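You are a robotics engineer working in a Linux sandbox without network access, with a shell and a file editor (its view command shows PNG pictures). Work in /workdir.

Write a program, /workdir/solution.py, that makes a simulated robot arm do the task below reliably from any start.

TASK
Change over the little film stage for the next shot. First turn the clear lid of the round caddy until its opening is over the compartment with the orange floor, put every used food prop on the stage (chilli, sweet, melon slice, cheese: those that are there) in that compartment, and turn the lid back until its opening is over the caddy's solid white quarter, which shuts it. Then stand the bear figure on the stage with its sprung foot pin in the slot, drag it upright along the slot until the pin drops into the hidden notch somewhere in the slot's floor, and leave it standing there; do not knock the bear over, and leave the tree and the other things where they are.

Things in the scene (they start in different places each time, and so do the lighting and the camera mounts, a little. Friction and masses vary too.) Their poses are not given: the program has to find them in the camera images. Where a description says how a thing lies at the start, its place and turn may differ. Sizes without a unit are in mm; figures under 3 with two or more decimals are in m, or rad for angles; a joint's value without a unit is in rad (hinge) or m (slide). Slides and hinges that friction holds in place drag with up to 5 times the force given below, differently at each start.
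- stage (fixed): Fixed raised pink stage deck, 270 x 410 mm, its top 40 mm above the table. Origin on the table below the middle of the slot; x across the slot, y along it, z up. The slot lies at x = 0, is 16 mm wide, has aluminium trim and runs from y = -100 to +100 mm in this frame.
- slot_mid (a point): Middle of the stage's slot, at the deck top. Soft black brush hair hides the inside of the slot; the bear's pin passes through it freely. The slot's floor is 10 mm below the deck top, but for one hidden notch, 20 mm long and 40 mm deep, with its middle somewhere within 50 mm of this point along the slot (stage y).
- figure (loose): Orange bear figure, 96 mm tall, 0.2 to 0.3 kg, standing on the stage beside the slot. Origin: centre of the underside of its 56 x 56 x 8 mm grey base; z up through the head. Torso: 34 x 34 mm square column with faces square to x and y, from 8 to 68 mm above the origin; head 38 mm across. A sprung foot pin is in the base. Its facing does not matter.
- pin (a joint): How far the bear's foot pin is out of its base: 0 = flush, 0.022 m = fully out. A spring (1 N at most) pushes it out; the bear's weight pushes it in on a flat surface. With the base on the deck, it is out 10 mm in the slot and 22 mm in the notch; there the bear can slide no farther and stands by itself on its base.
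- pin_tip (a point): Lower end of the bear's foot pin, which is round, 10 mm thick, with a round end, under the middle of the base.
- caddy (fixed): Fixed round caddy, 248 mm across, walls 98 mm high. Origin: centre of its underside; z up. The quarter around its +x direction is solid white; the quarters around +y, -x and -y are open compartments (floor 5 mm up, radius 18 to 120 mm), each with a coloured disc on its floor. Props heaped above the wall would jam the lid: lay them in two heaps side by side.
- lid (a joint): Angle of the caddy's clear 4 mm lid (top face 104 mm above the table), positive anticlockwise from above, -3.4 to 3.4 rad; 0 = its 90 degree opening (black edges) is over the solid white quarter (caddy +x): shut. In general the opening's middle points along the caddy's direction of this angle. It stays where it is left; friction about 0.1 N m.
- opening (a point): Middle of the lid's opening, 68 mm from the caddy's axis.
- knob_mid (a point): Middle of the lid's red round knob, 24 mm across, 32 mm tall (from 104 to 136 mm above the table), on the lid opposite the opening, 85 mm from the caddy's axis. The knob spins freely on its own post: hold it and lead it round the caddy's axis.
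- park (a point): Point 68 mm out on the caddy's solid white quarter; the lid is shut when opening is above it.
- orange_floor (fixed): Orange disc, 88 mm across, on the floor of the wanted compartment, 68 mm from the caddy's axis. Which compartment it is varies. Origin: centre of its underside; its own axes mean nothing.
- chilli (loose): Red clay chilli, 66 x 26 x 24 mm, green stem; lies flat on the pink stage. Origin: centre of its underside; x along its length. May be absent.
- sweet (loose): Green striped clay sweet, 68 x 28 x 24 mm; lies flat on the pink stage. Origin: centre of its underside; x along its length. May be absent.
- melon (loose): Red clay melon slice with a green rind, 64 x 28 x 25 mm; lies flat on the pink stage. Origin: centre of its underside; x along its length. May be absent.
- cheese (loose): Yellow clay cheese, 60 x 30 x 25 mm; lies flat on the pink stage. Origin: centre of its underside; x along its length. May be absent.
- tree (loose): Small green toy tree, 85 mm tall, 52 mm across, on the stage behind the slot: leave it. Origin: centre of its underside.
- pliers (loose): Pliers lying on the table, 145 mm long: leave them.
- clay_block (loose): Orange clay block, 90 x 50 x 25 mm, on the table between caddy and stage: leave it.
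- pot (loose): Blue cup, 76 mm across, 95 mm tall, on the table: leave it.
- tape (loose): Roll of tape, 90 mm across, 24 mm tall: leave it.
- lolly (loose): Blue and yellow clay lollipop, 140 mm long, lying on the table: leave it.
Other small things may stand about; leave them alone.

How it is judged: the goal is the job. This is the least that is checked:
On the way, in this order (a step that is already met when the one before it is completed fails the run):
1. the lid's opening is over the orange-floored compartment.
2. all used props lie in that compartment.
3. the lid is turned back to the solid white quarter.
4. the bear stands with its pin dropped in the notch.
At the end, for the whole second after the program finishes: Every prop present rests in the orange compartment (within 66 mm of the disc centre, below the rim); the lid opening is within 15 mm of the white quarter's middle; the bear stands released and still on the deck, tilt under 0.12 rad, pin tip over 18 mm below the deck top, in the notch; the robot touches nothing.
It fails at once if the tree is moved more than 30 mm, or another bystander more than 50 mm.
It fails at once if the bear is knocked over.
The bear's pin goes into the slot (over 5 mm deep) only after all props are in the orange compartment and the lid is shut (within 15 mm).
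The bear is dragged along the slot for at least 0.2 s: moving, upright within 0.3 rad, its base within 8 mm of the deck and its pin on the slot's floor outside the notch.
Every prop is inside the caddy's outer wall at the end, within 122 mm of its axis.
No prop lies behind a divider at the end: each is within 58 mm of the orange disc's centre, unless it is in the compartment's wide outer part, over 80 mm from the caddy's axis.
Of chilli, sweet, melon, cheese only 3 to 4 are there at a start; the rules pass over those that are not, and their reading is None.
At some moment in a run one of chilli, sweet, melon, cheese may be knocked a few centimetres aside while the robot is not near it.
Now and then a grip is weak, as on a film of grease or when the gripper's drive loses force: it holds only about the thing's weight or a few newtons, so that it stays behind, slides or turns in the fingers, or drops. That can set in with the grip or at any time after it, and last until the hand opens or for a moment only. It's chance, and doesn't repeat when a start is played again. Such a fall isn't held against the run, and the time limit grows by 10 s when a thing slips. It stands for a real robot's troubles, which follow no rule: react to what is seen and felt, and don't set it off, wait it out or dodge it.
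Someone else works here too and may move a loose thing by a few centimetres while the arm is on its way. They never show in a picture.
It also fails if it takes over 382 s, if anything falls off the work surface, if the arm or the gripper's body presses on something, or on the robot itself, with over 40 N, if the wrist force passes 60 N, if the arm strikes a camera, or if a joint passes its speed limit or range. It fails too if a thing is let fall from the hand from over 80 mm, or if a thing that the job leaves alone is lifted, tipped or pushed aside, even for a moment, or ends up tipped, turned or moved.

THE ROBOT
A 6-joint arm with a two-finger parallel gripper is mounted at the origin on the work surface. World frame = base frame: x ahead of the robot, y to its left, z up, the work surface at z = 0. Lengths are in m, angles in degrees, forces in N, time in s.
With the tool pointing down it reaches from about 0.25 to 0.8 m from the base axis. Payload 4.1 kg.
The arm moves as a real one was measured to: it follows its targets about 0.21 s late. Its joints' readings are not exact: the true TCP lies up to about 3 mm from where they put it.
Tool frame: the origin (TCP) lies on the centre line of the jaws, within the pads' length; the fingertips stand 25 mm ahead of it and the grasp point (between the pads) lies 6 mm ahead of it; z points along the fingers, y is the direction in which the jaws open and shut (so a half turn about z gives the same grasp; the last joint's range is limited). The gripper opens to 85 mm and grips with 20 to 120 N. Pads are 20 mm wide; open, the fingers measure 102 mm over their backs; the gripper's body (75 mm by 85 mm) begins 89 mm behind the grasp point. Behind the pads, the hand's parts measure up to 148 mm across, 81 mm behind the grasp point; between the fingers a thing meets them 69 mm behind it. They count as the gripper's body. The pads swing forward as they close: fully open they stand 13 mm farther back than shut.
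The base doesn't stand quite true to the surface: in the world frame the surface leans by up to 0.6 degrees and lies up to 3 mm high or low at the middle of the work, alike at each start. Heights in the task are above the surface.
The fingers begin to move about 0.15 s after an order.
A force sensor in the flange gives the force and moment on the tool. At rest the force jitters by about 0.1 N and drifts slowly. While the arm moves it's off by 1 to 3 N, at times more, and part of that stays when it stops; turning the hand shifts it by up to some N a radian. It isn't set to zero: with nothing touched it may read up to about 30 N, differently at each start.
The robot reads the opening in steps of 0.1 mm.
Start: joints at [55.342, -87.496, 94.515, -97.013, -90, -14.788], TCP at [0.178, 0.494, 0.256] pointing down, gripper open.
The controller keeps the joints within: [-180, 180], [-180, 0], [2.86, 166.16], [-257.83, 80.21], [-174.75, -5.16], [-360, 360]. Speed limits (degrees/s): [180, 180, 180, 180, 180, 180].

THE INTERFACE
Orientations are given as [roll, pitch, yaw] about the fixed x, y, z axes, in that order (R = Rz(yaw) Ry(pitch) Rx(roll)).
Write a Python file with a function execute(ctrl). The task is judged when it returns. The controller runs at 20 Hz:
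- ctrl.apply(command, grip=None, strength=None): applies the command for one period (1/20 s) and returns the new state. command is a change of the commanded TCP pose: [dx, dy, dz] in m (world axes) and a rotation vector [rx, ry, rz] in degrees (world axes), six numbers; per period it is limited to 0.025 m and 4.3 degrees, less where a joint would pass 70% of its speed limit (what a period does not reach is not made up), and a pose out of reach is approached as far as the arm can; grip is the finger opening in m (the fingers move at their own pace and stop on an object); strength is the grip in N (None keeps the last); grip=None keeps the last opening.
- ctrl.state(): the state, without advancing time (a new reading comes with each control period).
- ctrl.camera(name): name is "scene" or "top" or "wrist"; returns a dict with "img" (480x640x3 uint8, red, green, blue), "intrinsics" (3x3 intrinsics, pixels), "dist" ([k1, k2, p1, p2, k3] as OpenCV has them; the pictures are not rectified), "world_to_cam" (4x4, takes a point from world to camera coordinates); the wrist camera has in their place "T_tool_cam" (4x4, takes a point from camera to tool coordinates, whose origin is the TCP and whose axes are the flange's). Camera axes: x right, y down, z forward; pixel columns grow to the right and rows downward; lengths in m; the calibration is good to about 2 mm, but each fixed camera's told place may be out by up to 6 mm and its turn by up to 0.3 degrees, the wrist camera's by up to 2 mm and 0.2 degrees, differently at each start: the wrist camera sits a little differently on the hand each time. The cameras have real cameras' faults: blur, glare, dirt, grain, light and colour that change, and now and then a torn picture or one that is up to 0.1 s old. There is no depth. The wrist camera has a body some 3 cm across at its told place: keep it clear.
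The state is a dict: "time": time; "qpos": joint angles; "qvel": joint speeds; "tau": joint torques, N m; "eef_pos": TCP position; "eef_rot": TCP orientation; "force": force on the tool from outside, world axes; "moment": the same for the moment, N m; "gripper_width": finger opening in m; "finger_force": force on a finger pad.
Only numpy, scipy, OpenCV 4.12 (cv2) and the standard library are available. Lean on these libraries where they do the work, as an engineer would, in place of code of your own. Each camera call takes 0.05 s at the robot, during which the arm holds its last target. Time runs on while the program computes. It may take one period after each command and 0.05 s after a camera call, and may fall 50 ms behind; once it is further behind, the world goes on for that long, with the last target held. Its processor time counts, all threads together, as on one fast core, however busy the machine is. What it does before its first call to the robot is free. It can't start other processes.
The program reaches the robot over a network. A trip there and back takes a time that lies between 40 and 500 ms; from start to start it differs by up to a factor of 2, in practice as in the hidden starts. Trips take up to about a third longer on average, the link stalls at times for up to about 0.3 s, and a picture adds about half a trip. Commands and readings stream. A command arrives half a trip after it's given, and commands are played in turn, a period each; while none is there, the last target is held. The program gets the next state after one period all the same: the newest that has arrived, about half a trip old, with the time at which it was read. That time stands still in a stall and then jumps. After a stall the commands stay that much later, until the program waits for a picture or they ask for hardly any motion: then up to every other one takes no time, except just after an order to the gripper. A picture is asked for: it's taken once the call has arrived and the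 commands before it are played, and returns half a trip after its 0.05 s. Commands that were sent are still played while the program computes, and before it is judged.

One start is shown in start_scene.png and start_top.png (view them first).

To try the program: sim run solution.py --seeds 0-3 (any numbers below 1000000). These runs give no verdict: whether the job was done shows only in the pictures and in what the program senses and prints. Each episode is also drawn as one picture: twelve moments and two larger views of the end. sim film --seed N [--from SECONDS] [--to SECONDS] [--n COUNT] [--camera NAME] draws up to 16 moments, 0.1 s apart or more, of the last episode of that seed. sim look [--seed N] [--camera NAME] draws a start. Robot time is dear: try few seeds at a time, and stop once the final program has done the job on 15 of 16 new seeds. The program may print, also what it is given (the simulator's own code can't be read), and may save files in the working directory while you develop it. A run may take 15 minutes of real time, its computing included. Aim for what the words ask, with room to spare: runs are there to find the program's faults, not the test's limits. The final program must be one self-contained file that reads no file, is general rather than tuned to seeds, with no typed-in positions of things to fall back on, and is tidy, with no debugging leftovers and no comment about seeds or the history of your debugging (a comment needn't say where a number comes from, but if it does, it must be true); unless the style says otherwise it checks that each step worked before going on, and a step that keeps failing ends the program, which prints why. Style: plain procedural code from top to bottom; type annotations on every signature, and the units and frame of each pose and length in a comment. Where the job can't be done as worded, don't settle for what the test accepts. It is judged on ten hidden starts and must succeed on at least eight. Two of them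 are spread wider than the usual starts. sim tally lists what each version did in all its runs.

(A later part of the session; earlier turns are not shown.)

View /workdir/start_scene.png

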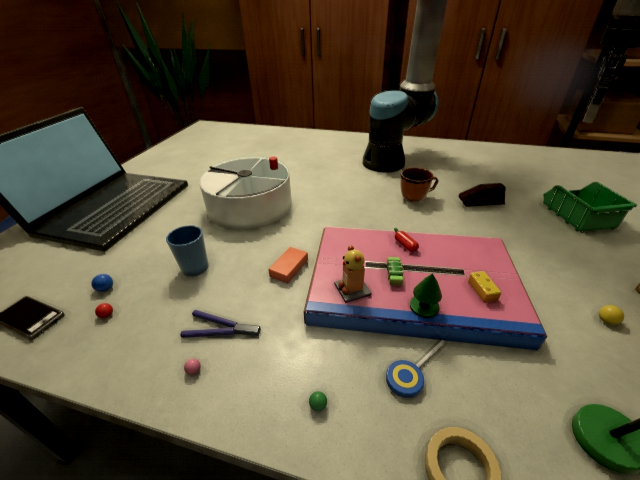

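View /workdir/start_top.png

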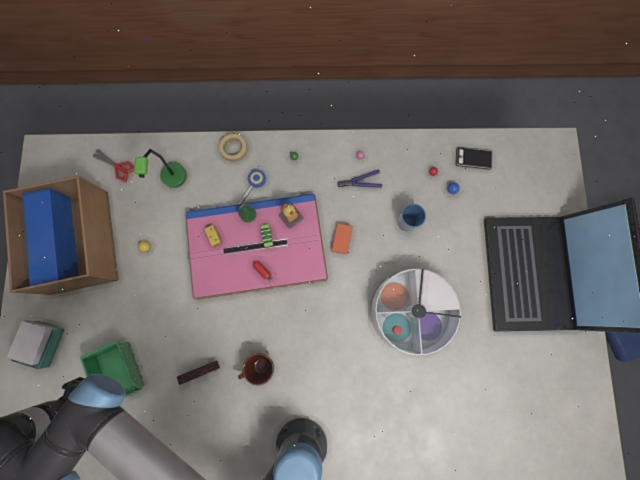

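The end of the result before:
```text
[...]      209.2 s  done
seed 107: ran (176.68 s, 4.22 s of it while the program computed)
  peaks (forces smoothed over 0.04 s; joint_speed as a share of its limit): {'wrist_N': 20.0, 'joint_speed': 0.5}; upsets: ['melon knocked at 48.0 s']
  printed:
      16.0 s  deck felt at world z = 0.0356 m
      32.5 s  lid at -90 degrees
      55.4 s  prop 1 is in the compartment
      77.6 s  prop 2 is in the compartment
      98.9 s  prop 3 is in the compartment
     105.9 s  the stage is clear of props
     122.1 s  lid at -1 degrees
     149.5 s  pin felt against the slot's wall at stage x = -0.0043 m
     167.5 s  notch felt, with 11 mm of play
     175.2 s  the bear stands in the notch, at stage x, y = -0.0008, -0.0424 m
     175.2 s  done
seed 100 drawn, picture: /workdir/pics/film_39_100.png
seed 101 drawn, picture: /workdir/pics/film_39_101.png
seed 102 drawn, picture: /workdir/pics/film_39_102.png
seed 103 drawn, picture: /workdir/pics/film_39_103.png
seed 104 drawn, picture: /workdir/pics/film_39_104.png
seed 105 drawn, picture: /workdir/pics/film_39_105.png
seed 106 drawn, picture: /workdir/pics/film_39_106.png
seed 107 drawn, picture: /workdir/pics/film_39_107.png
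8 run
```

```bash
cd /workdir; cat > ends.py <<'E'
import cv2,numpy as np,sys
I=[]
for f in sys.argv[1:]:
    im=cv2.imread(f);t=cv2.resize(im[775:1045,690:1110],None,fx=1.5,fy=1.5,interpolation=cv2.INTER_CUBIC);w=im[675:1080,180:420]
    x=np.hstack([t,w]);cv2.putText(x,f[-7:-4],(3,22),0,.8,(0,255,255),2);I.append(x)
cv2.imwrite('m.png',np.vstack([np.hstack(I[i:i+2]) for i in range(0,len(I),2)]))
E
python3 ends.py pics/film_39_10?.png; sim film --seed 105 --from 86 --to 112 --n 8 --camera wrist; sim film --seed 106 --from 104 --to 130 --n 8 --camera wrist;  python3 -c "
import cv2,numpy as np;cv2.imwrite('m2.png',np.vstack([cv2.imread('pics/part_5_105.png'),cv2.imread('pics/part_6_106.png')]))"
```

View /workdir/m.png

View /workdir/m2.png

```text
picture: /workdir/pics/part_5_105.png
picture: /workdir/pics/part_6_106.png
```

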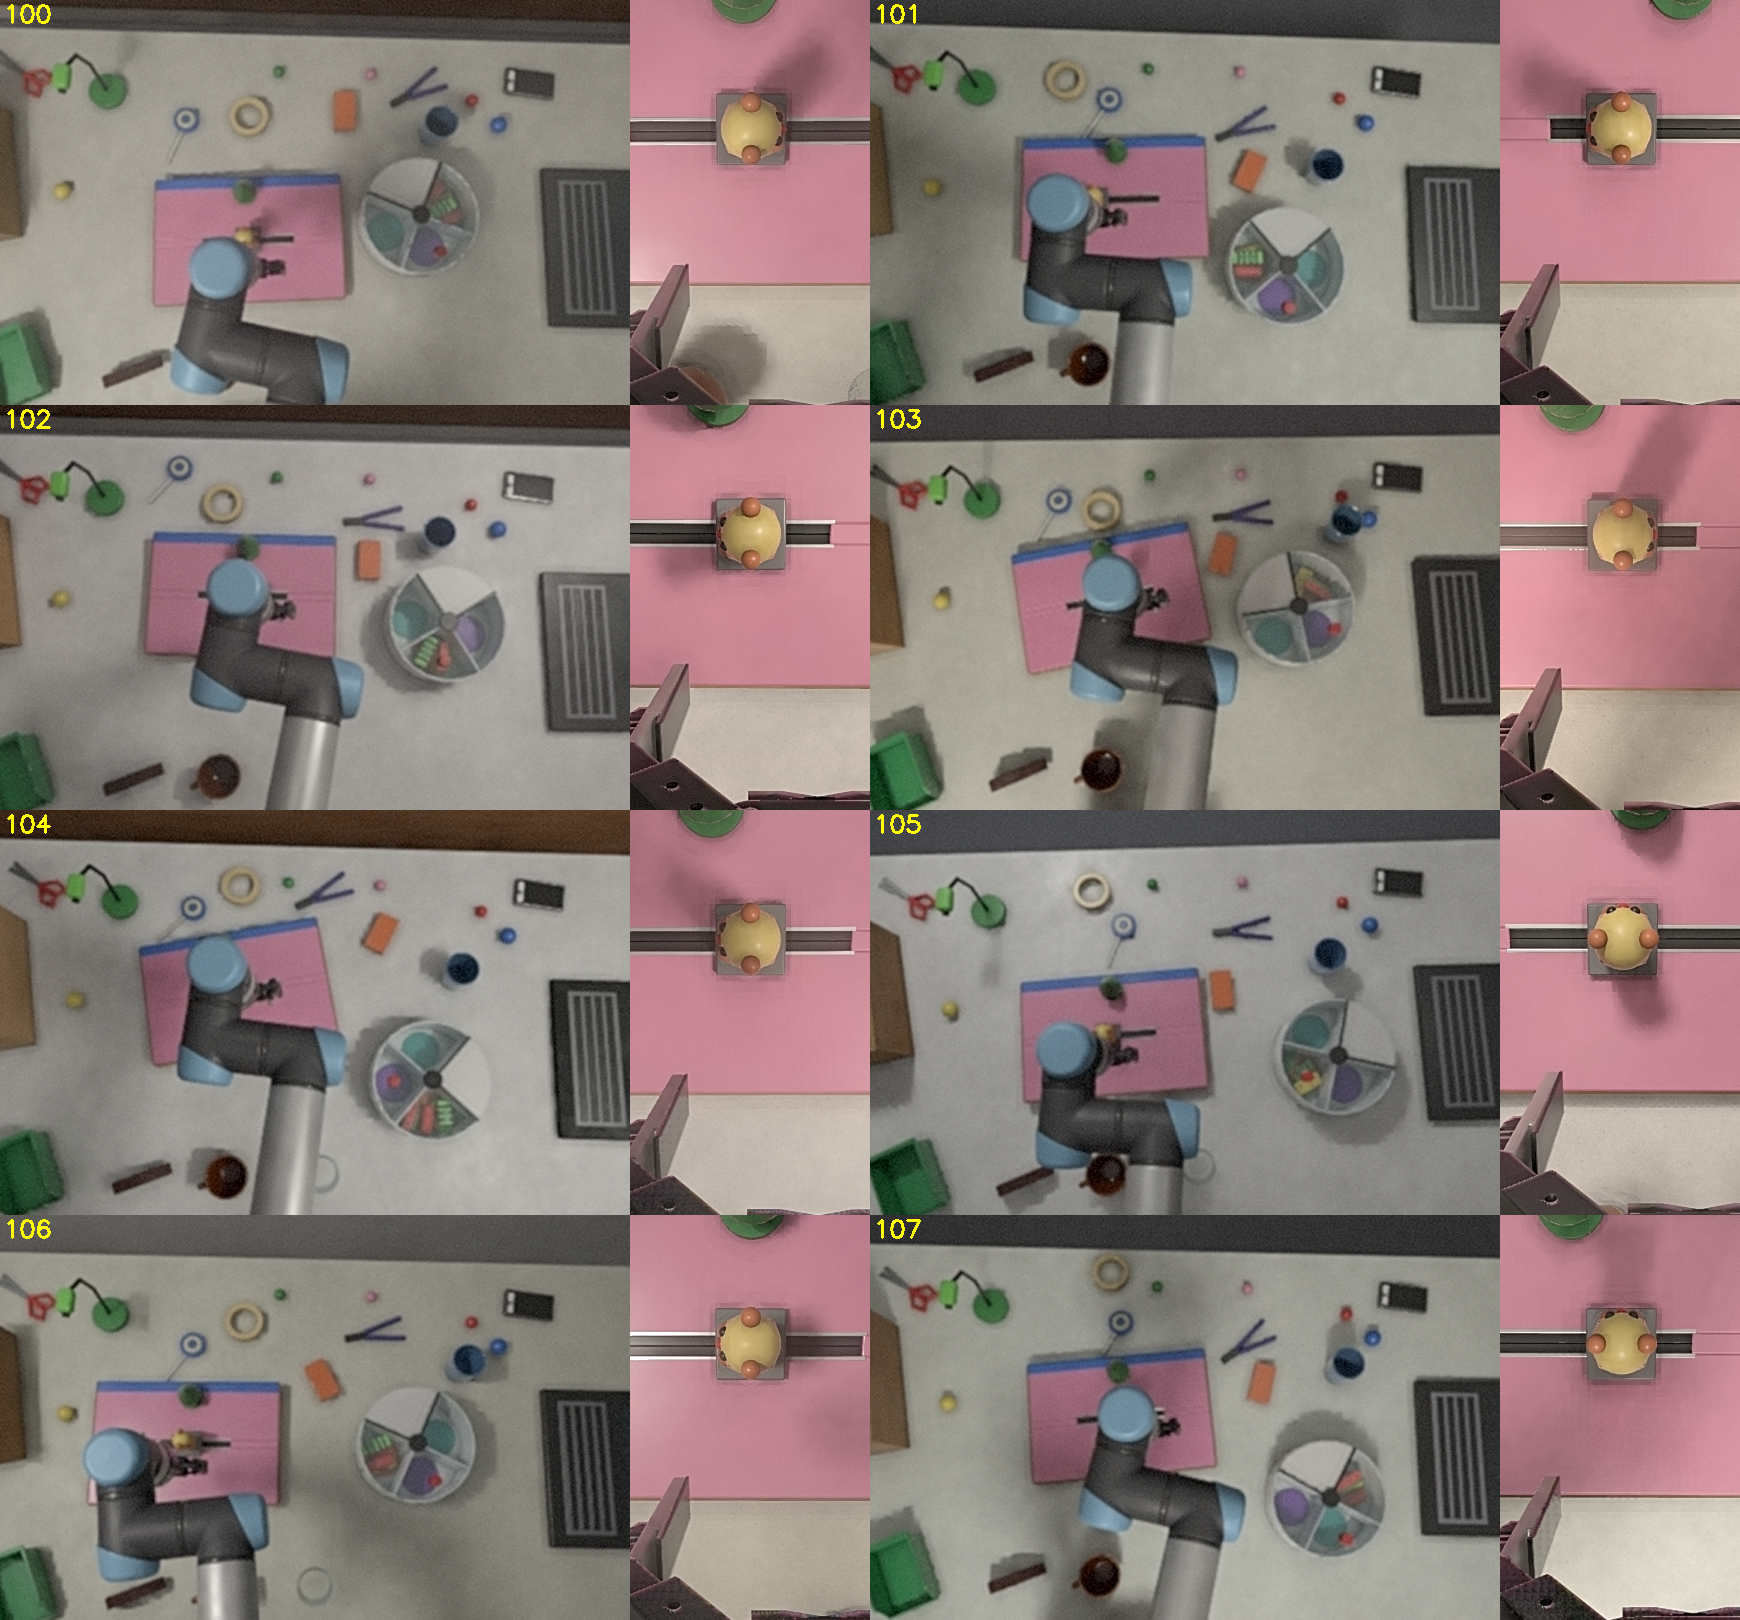

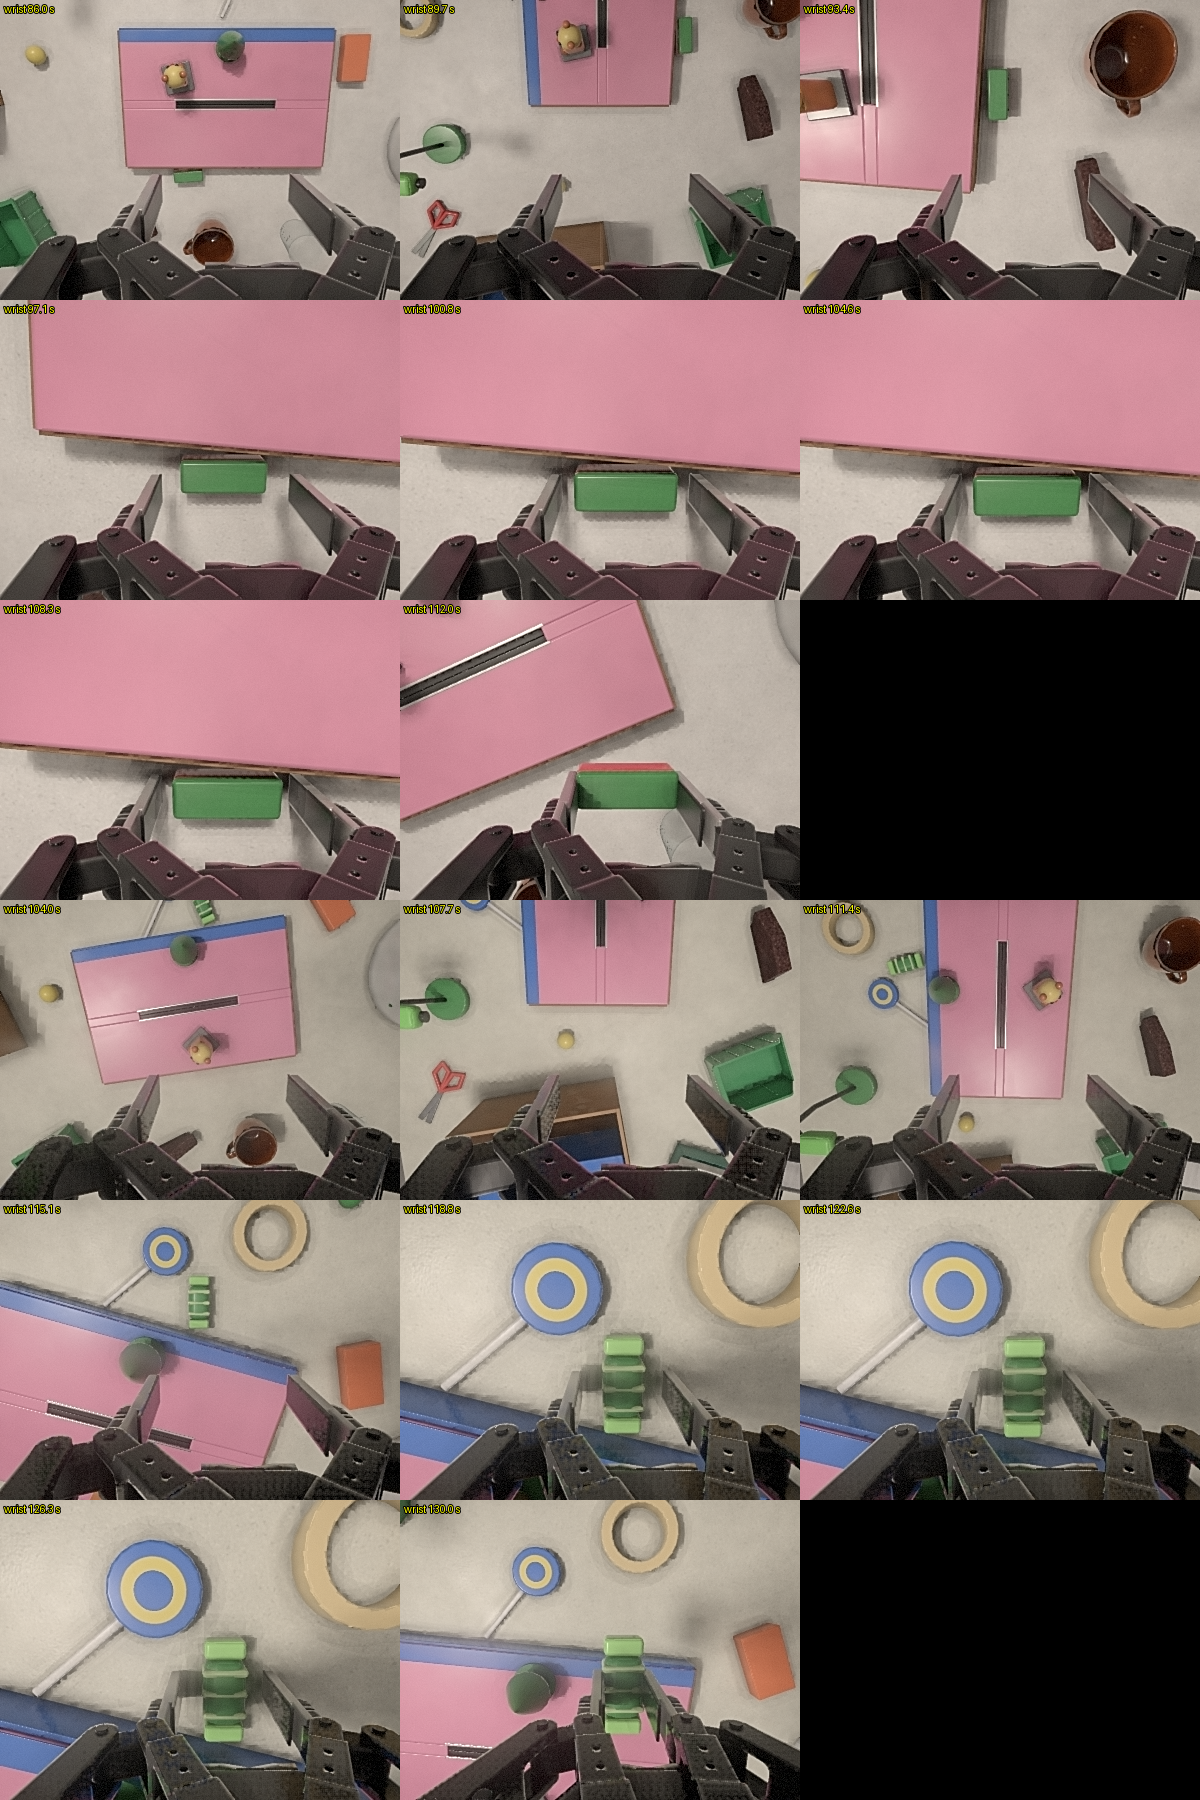

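```bash
cd /workdir; sim run solution.py --seeds 108-115
```

```text
seed 108: ran (218.63 s, 4.16 s of it while the program computed)
  peaks (forces smoothed over 0.04 s; joint_speed as a share of its limit): {'wrist_N': 14.8, 'joint_speed': 0.47}; upsets: ['sweet knocked at 51.7 s']
  printed:
      17.8 s  deck felt at world z = 0.0337 m
      38.3 s  lid at 88 degrees
      61.0 s  prop 1 is in the compartment
      84.6 s  prop 2 is in the compartment
     106.4 s  prop 3 is in the compartment
     128.3 s  prop 4 is in the compartment
     128.3 s  the stage is clear of props
     145.6 s  lid at 1 degrees
     177.0 s  pin felt against the slot's wall at stage x = 0.0040 m
     209.0 s  notch felt, with 11 mm of play
     217.1 s  the bear stands in the notch, at stage x, y = 0.0005, 0.0261 m
     217.1 s  done
seed 109: ran (202.71 s, 4.34 s of it while the program computed)
  peaks (forces smoothed over 0.04 s; joint_speed as a share of its limit): {'wrist_N': 21.42, 'joint_speed': 0.5}
  printed:
      16.4 s  deck felt at world z = 0.0364 m
      37.3 s  lid at -181 degrees
      58.6 s  prop 1 is in the compartment
      82.3 s  prop 2 is in the compartment
     104.3 s  prop 3 is in the compartment
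     111.1 s  the stage is clear of props
     133.2 s  lid at 1 degrees
     162.5 s  pin felt against the slot's wall at stage x = -0.0041 m
     193.6 s  notch felt, with 11 mm of play
     201.2 s  the bear stands in the notch, at stage x, y = -0.0014, -0.0308 m
     201.2 s  done
seed 110: ran (171.14 s, 4.42 s of it while the program computed)
  peaks (forces smoothed over 0.04 s; joint_speed as a share of its limit): {'wrist_N': 18.21, 'joint_speed': 0.49}; upsets: ['sweet knocked at 45.7 s']
  printed:
      15.5 s  deck felt at world z = 0.0361 m
      32.7 s  lid at 89 degrees
      52.0 s  prop 1 is in the compartment
      71.9 s  prop 2 is in the compartment
      92.7 s  prop 3 is in the compartment
      98.8 s  the stage is clear of props
     115.6 s  lid at 1 degrees
     143.0 s  pin felt against the slot's wall at stage x = 0.0028 m
     162.1 s  notch felt, with 11 mm of play
     169.6 s  the bear stands in the notch, at stage x, y = -0.0002, 0.0377 m
     169.6 s  done
seed 111: ran (192.13 s, 4.38 s of it while the program computed)
  peaks (forces smoothed over 0.04 s; joint_speed as a share of its limit): {'wrist_N': 14.47, 'joint_speed': 0.47}; upsets: ['chilli knocked at 18.3 s']
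  printed:
      17.2 s  deck felt at world z = 0.0345 m
      36.2 s  lid at 89 degrees
      56.8 s  prop 1 is in the compartment
      77.6 s  prop 2 is in the compartment
      97.1 s  prop 3 is in the compartment
     103.4 s  the stage is clear of props
     120.9 s  lid at 2 degrees
     150.6 s  pin felt against the slot's wall at stage x = 0.0033 m
     183.1 s  notch felt, with 11 mm of play
     190.6 s  the bear stands in the notch, at stage x, y = -0.0002, -0.0382 m
     190.6 s  done
seed 112: ran (176.17 s, 4.18 s of it while the program computed)
  peaks (forces smoothed over 0.04 s; joint_speed as a share of its limit): {'wrist_N': 14.9, 'joint_speed': 0.5}; upsets: ['chilli knocked at 50.4 s']
  printed:
      15.6 s  deck felt at world z = 0.0348 m
      34.2 s  lid at -90 degrees
      55.2 s  prop 1 is in the compartment
      78.2 s  prop 2 is in the compartment
      99.4 s  prop 3 is in the compartment
     106.4 s  the stage is clear of props
     124.2 s  lid at -1 degrees
     150.8 s  pin felt against the slot's wall at stage x = -0.0042 m
     167.3 s  notch felt, with 11 mm of play
     174.7 s  the bear stands in the notch, at stage x, y = -0.0013, 0.0473 m
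     174.7 s  done
seed 113: ran (192.51 s, 4.39 s of it while the program computed)
  peaks (forces smoothed over 0.04 s; joint_speed as a share of its limit): {'wrist_N': 14.58, 'joint_speed': 0.48}
  printed:
      18.4 s  deck felt at world z = 0.0340 m
      41.6 s  lid at -180 degrees
      62.5 s  prop 1 is in the compartment
      84.5 s  prop 2 is in the compartment
     105.2 s  prop 3 is in the compartment
     112.0 s  the stage is clear of props
     133.9 s  lid at -1 degrees
     164.2 s  pin felt against the slot's wall at stage x = 0.0033 m
     182.9 s  notch felt, with 11 mm of play
     191.0 s  the bear stands in the notch, at stage x, y = 0.0002, 0.0500 m
     191.0 s  done
seed 114: ran (210.07 s, 4.39 s of it while the program computed)
  peaks (forces smoothed over 0.04 s; joint_speed as a share of its limit): {'wrist_N': 13.97, 'joint_speed': 0.49}; upsets: ['chilli knocked at 19.6 s']
  printed:
      17.9 s  deck felt at world z = 0.0347 m
      35.3 s  lid at -89 degrees
      56.9 s  prop 1 is in the compartment
      80.4 s  prop 2 is in the compartment
     102.9 s  prop 3 is in the compartment
     126.8 s  prop 4 is in the compartment
     126.8 s  the stage is clear of props
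     144.8 s  lid at -1 degrees
     175.0 s  pin felt against the slot's wall at stage x = 0.0024 m
     200.7 s  notch felt, with 11 mm of play
     208.5 s  the bear stands in the notch, at stage x, y = -0.0007, 0.0141 m
     208.5 s  done
seed 115: ran (223.15 s, 4.08 s of it while the program computed)
  peaks (forces smoothed over 0.04 s; joint_speed as a share of its limit): {'wrist_N': 16.2, 'joint_speed': 0.45}; upsets: ['chilli knocked at 32.0 s']
  printed:
      16.7 s  deck felt at world z = 0.0355 m
      38.4 s  lid at -179 degrees
      59.2 s  prop 1 is in the compartment
      80.9 s  prop 2 is in the compartment
     102.8 s  prop 3 is in the compartment
     127.1 s  prop 4 is in the compartment
     127.1 s  the stage is clear of props
     153.0 s  lid at -1 degrees
     179.4 s  pin felt against the slot's wall at stage x = 0.0027 m
     213.8 s  notch felt, with 11 mm of play
     221.6 s  the bear stands in the notch, at stage x, y = 0.0002, -0.0388 m
     221.6 s  done
seed 108 drawn, picture: /workdir/pics/film_47_108.png
seed 109 drawn, picture: /workdir/pics/film_47_109.png
seed 110 drawn, picture: /workdir/pics/film_47_110.png
seed 111 drawn, picture: /workdir/pics/film_47_111.png
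seed 112 drawn, picture: /workdir/pics/film_47_112.png
seed 113 drawn, picture: /workdir/pics/film_47_113.png
seed 114 drawn, picture: /workdir/pics/film_47_114.png
seed 115 drawn, picture: /workdir/pics/film_47_115.png
8 run
```

```bash
cd /workdir; python3 ends.py pics/film_47_1??.png; sim tally | tail -25; grep -nE "seed|open\(|pickle|lambda" solution.py; wc -l solution.py; python3 - <<'E'
import ast
t=ast.parse(open('/workdir/solution.py').read())
print([f.name for f in ast.walk(t) if isinstance(f,ast.FunctionDef) and (f.returns is None or any(a.annotation is None for a in f.args.args))])
import cv2,numpy as np
# start view (first film frame) of the runs that delivered three props
I=[cv2.resize(cv2.imread(f'/workdir/pics/film_{n}_{s}.png')[75:185,120:300],None,fx=2.5,fy=2.5,interpolation=cv2.INTER_CUBIC) for n,s in ((39,103),(39,105),(39,107),(47,109),(47,110),(47,111),(47,112),(47,113))]
cv2.imwrite('/workdir/m2.png',np.vstack([np.hstack(I[:4]),np.hstack(I[4:])]))
E
```

View /workdir/m.png

View /workdir/m2.png

```text
version 1, probe.py: 1 runs, on seeds 0; peak wrist force 1 N, highest fall 0 mm, largest shift of a thing to be left alone 0 mm
version 2, ex.py: 1 runs, on seeds 2; peak wrist force 1 N, highest fall 0 mm, largest shift of a thing to be left alone 0 mm
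version 3, ex.py: 8 runs, on seeds 0,3-9; peak wrist force 33 N, highest fall 0 mm, largest shift of a thing to be left alone 0 mm
version 4, dev.py: 6 runs, on seeds 0,5-9; peak wrist force 31 N, highest fall 20 mm, largest shift of a thing to be left alone 0 mm
version 5, dev.py: 4 runs, on seeds 9-12; peak wrist force 26 N, highest fall 22 mm, largest shift of a thing to be left alone 0 mm
version 6, dev.py: 2 runs, on seeds 13-14; peak wrist force 42 N, highest fall 123 mm, largest shift of a thing to be left alone 0 mm
version 7, dev.py: 3 runs, on seeds 15-17; peak wrist force 35 N, highest fall 22 mm, largest shift of a thing to be left alone 0 mm
version 8, dev.py: 4 runs, on seeds 17-20; peak wrist force 20 N, highest fall 22 mm, largest shift of a thing to be left alone 0 mm
version 9, dev.py: 2 runs, on seeds 21-22; peak wrist force 20 N, highest fall 27 mm, largest shift of a thing to be left alone 0 mm
version 10, solution.py as it stands: 16 runs, on seeds 100-115; peak wrist force 30 N, highest fall 25 mm, largest shift of a thing to be left alone 0 mm
1249 solution.py
[]
```

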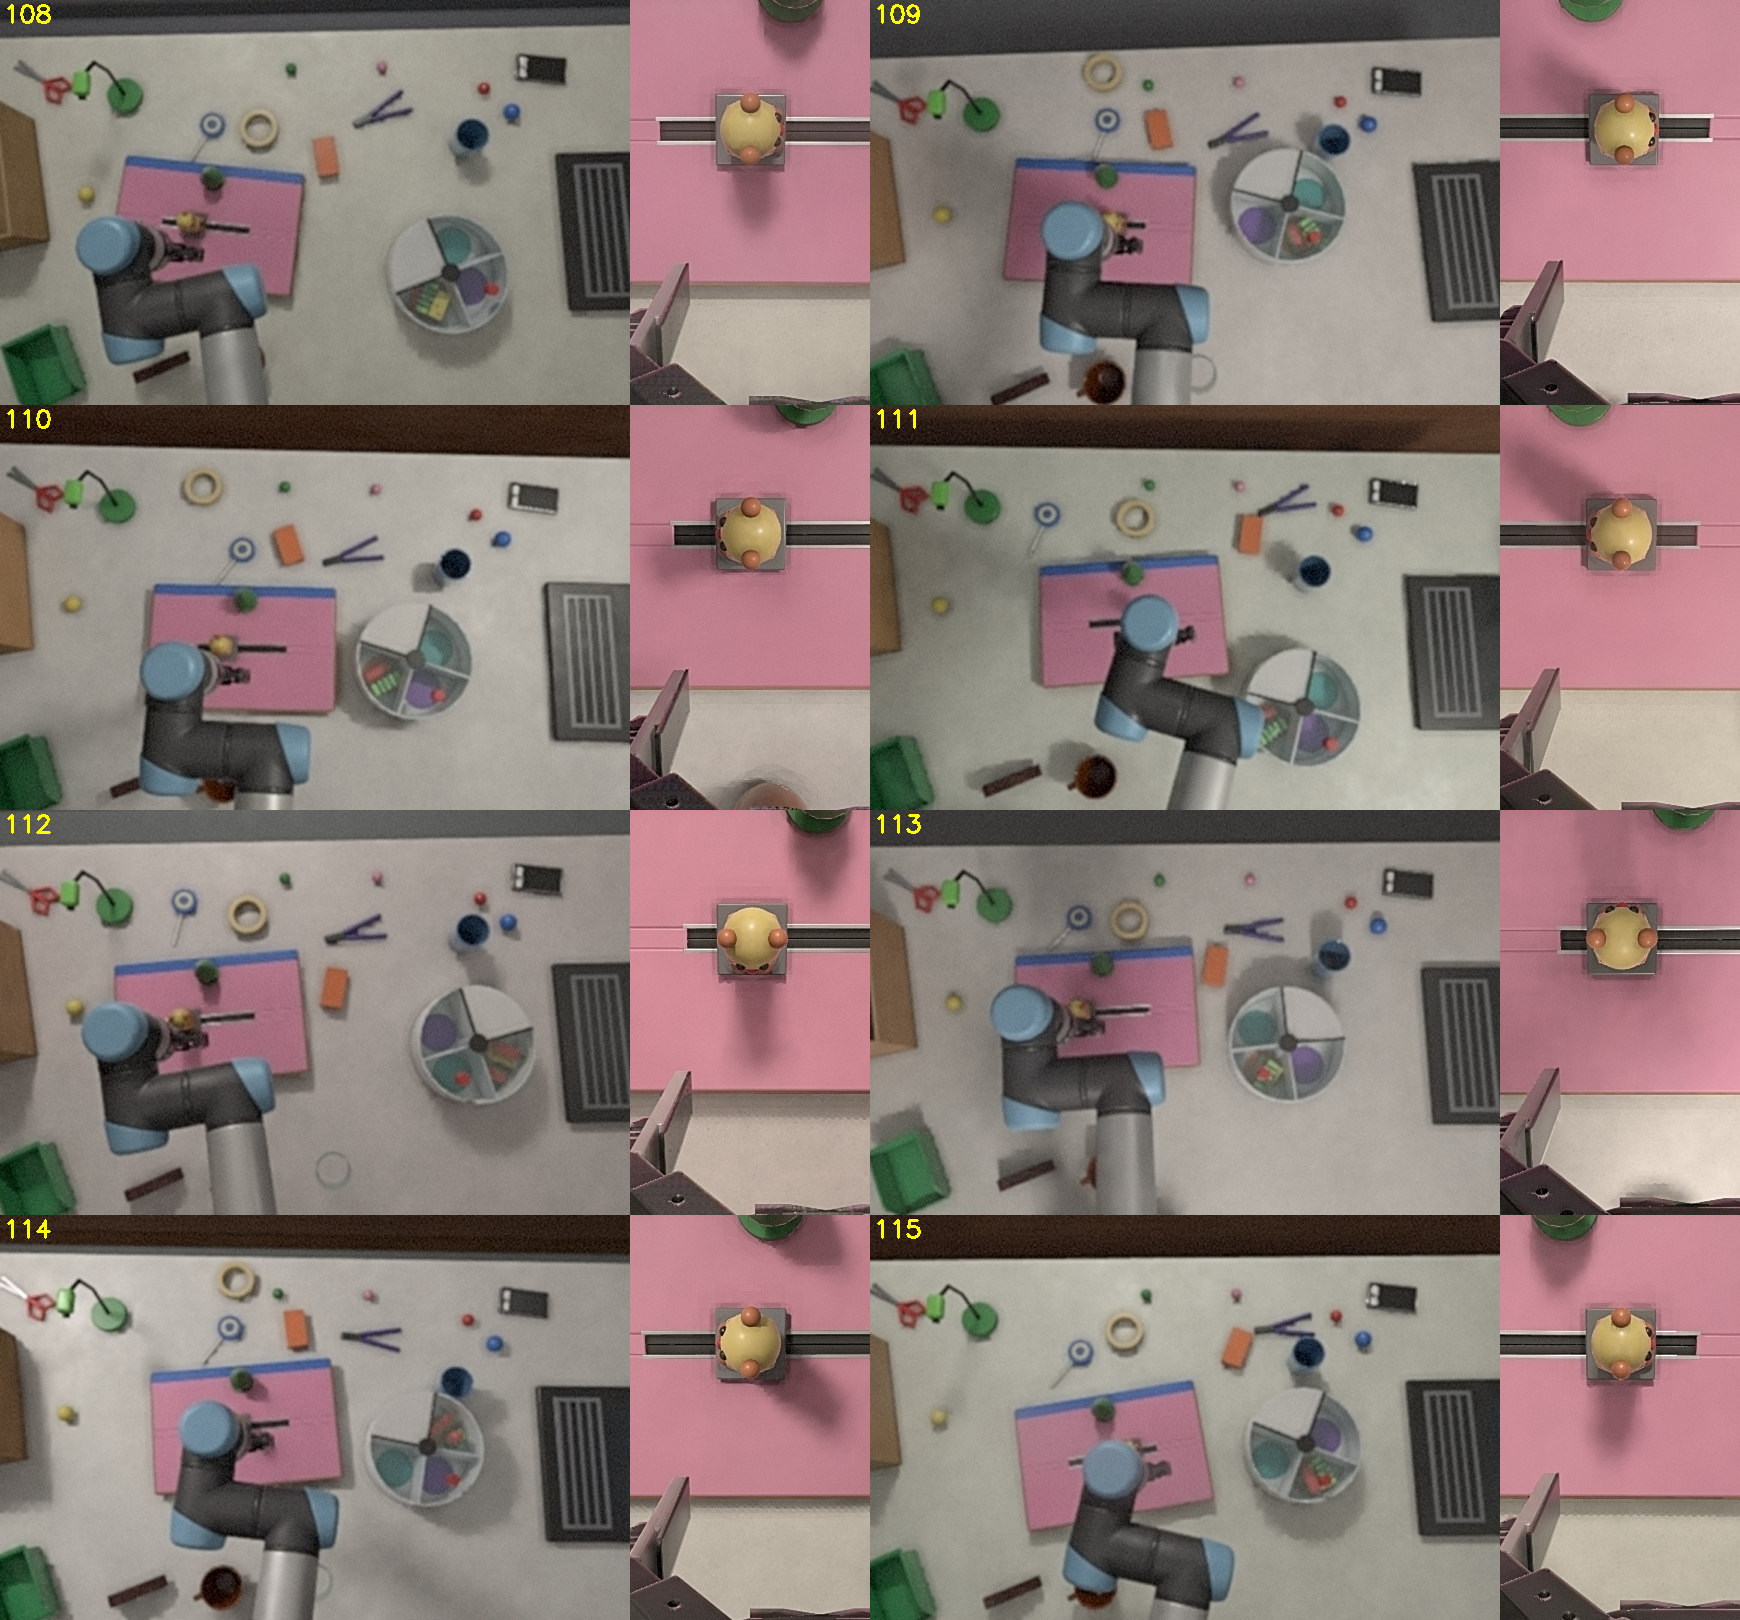

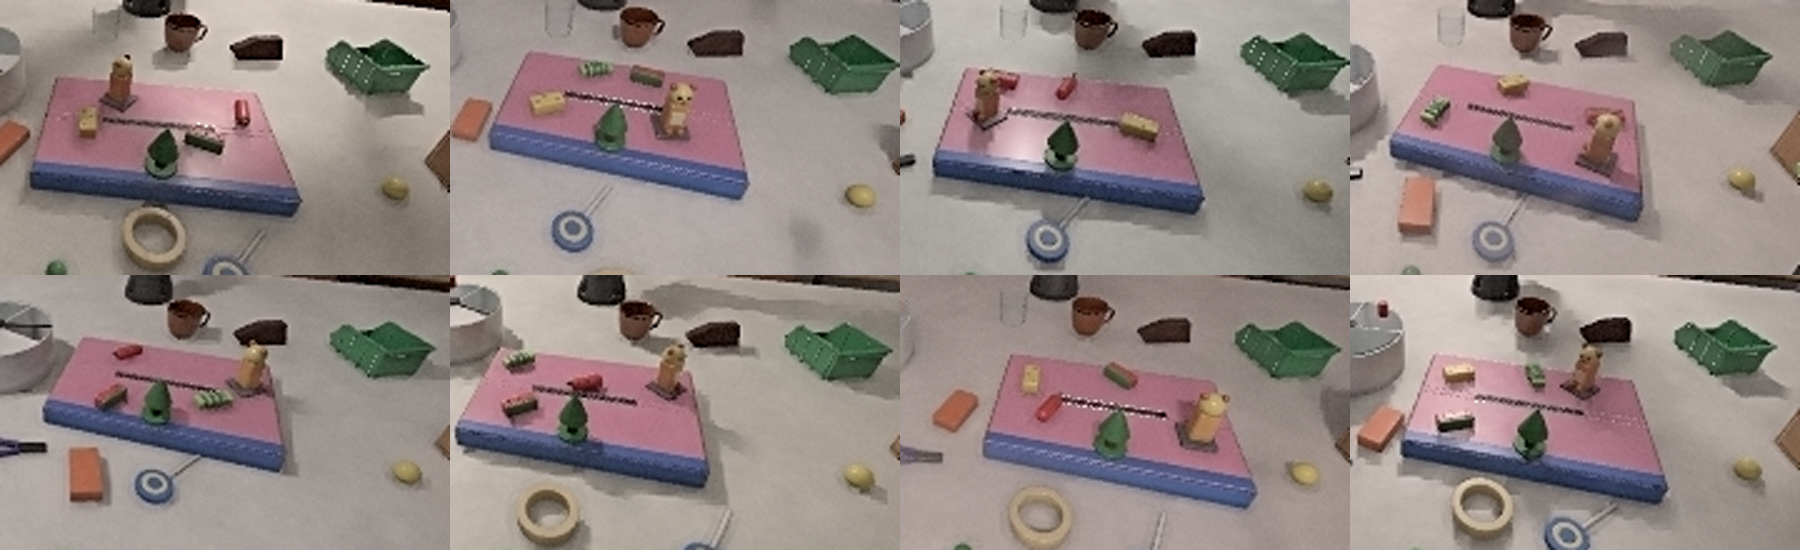

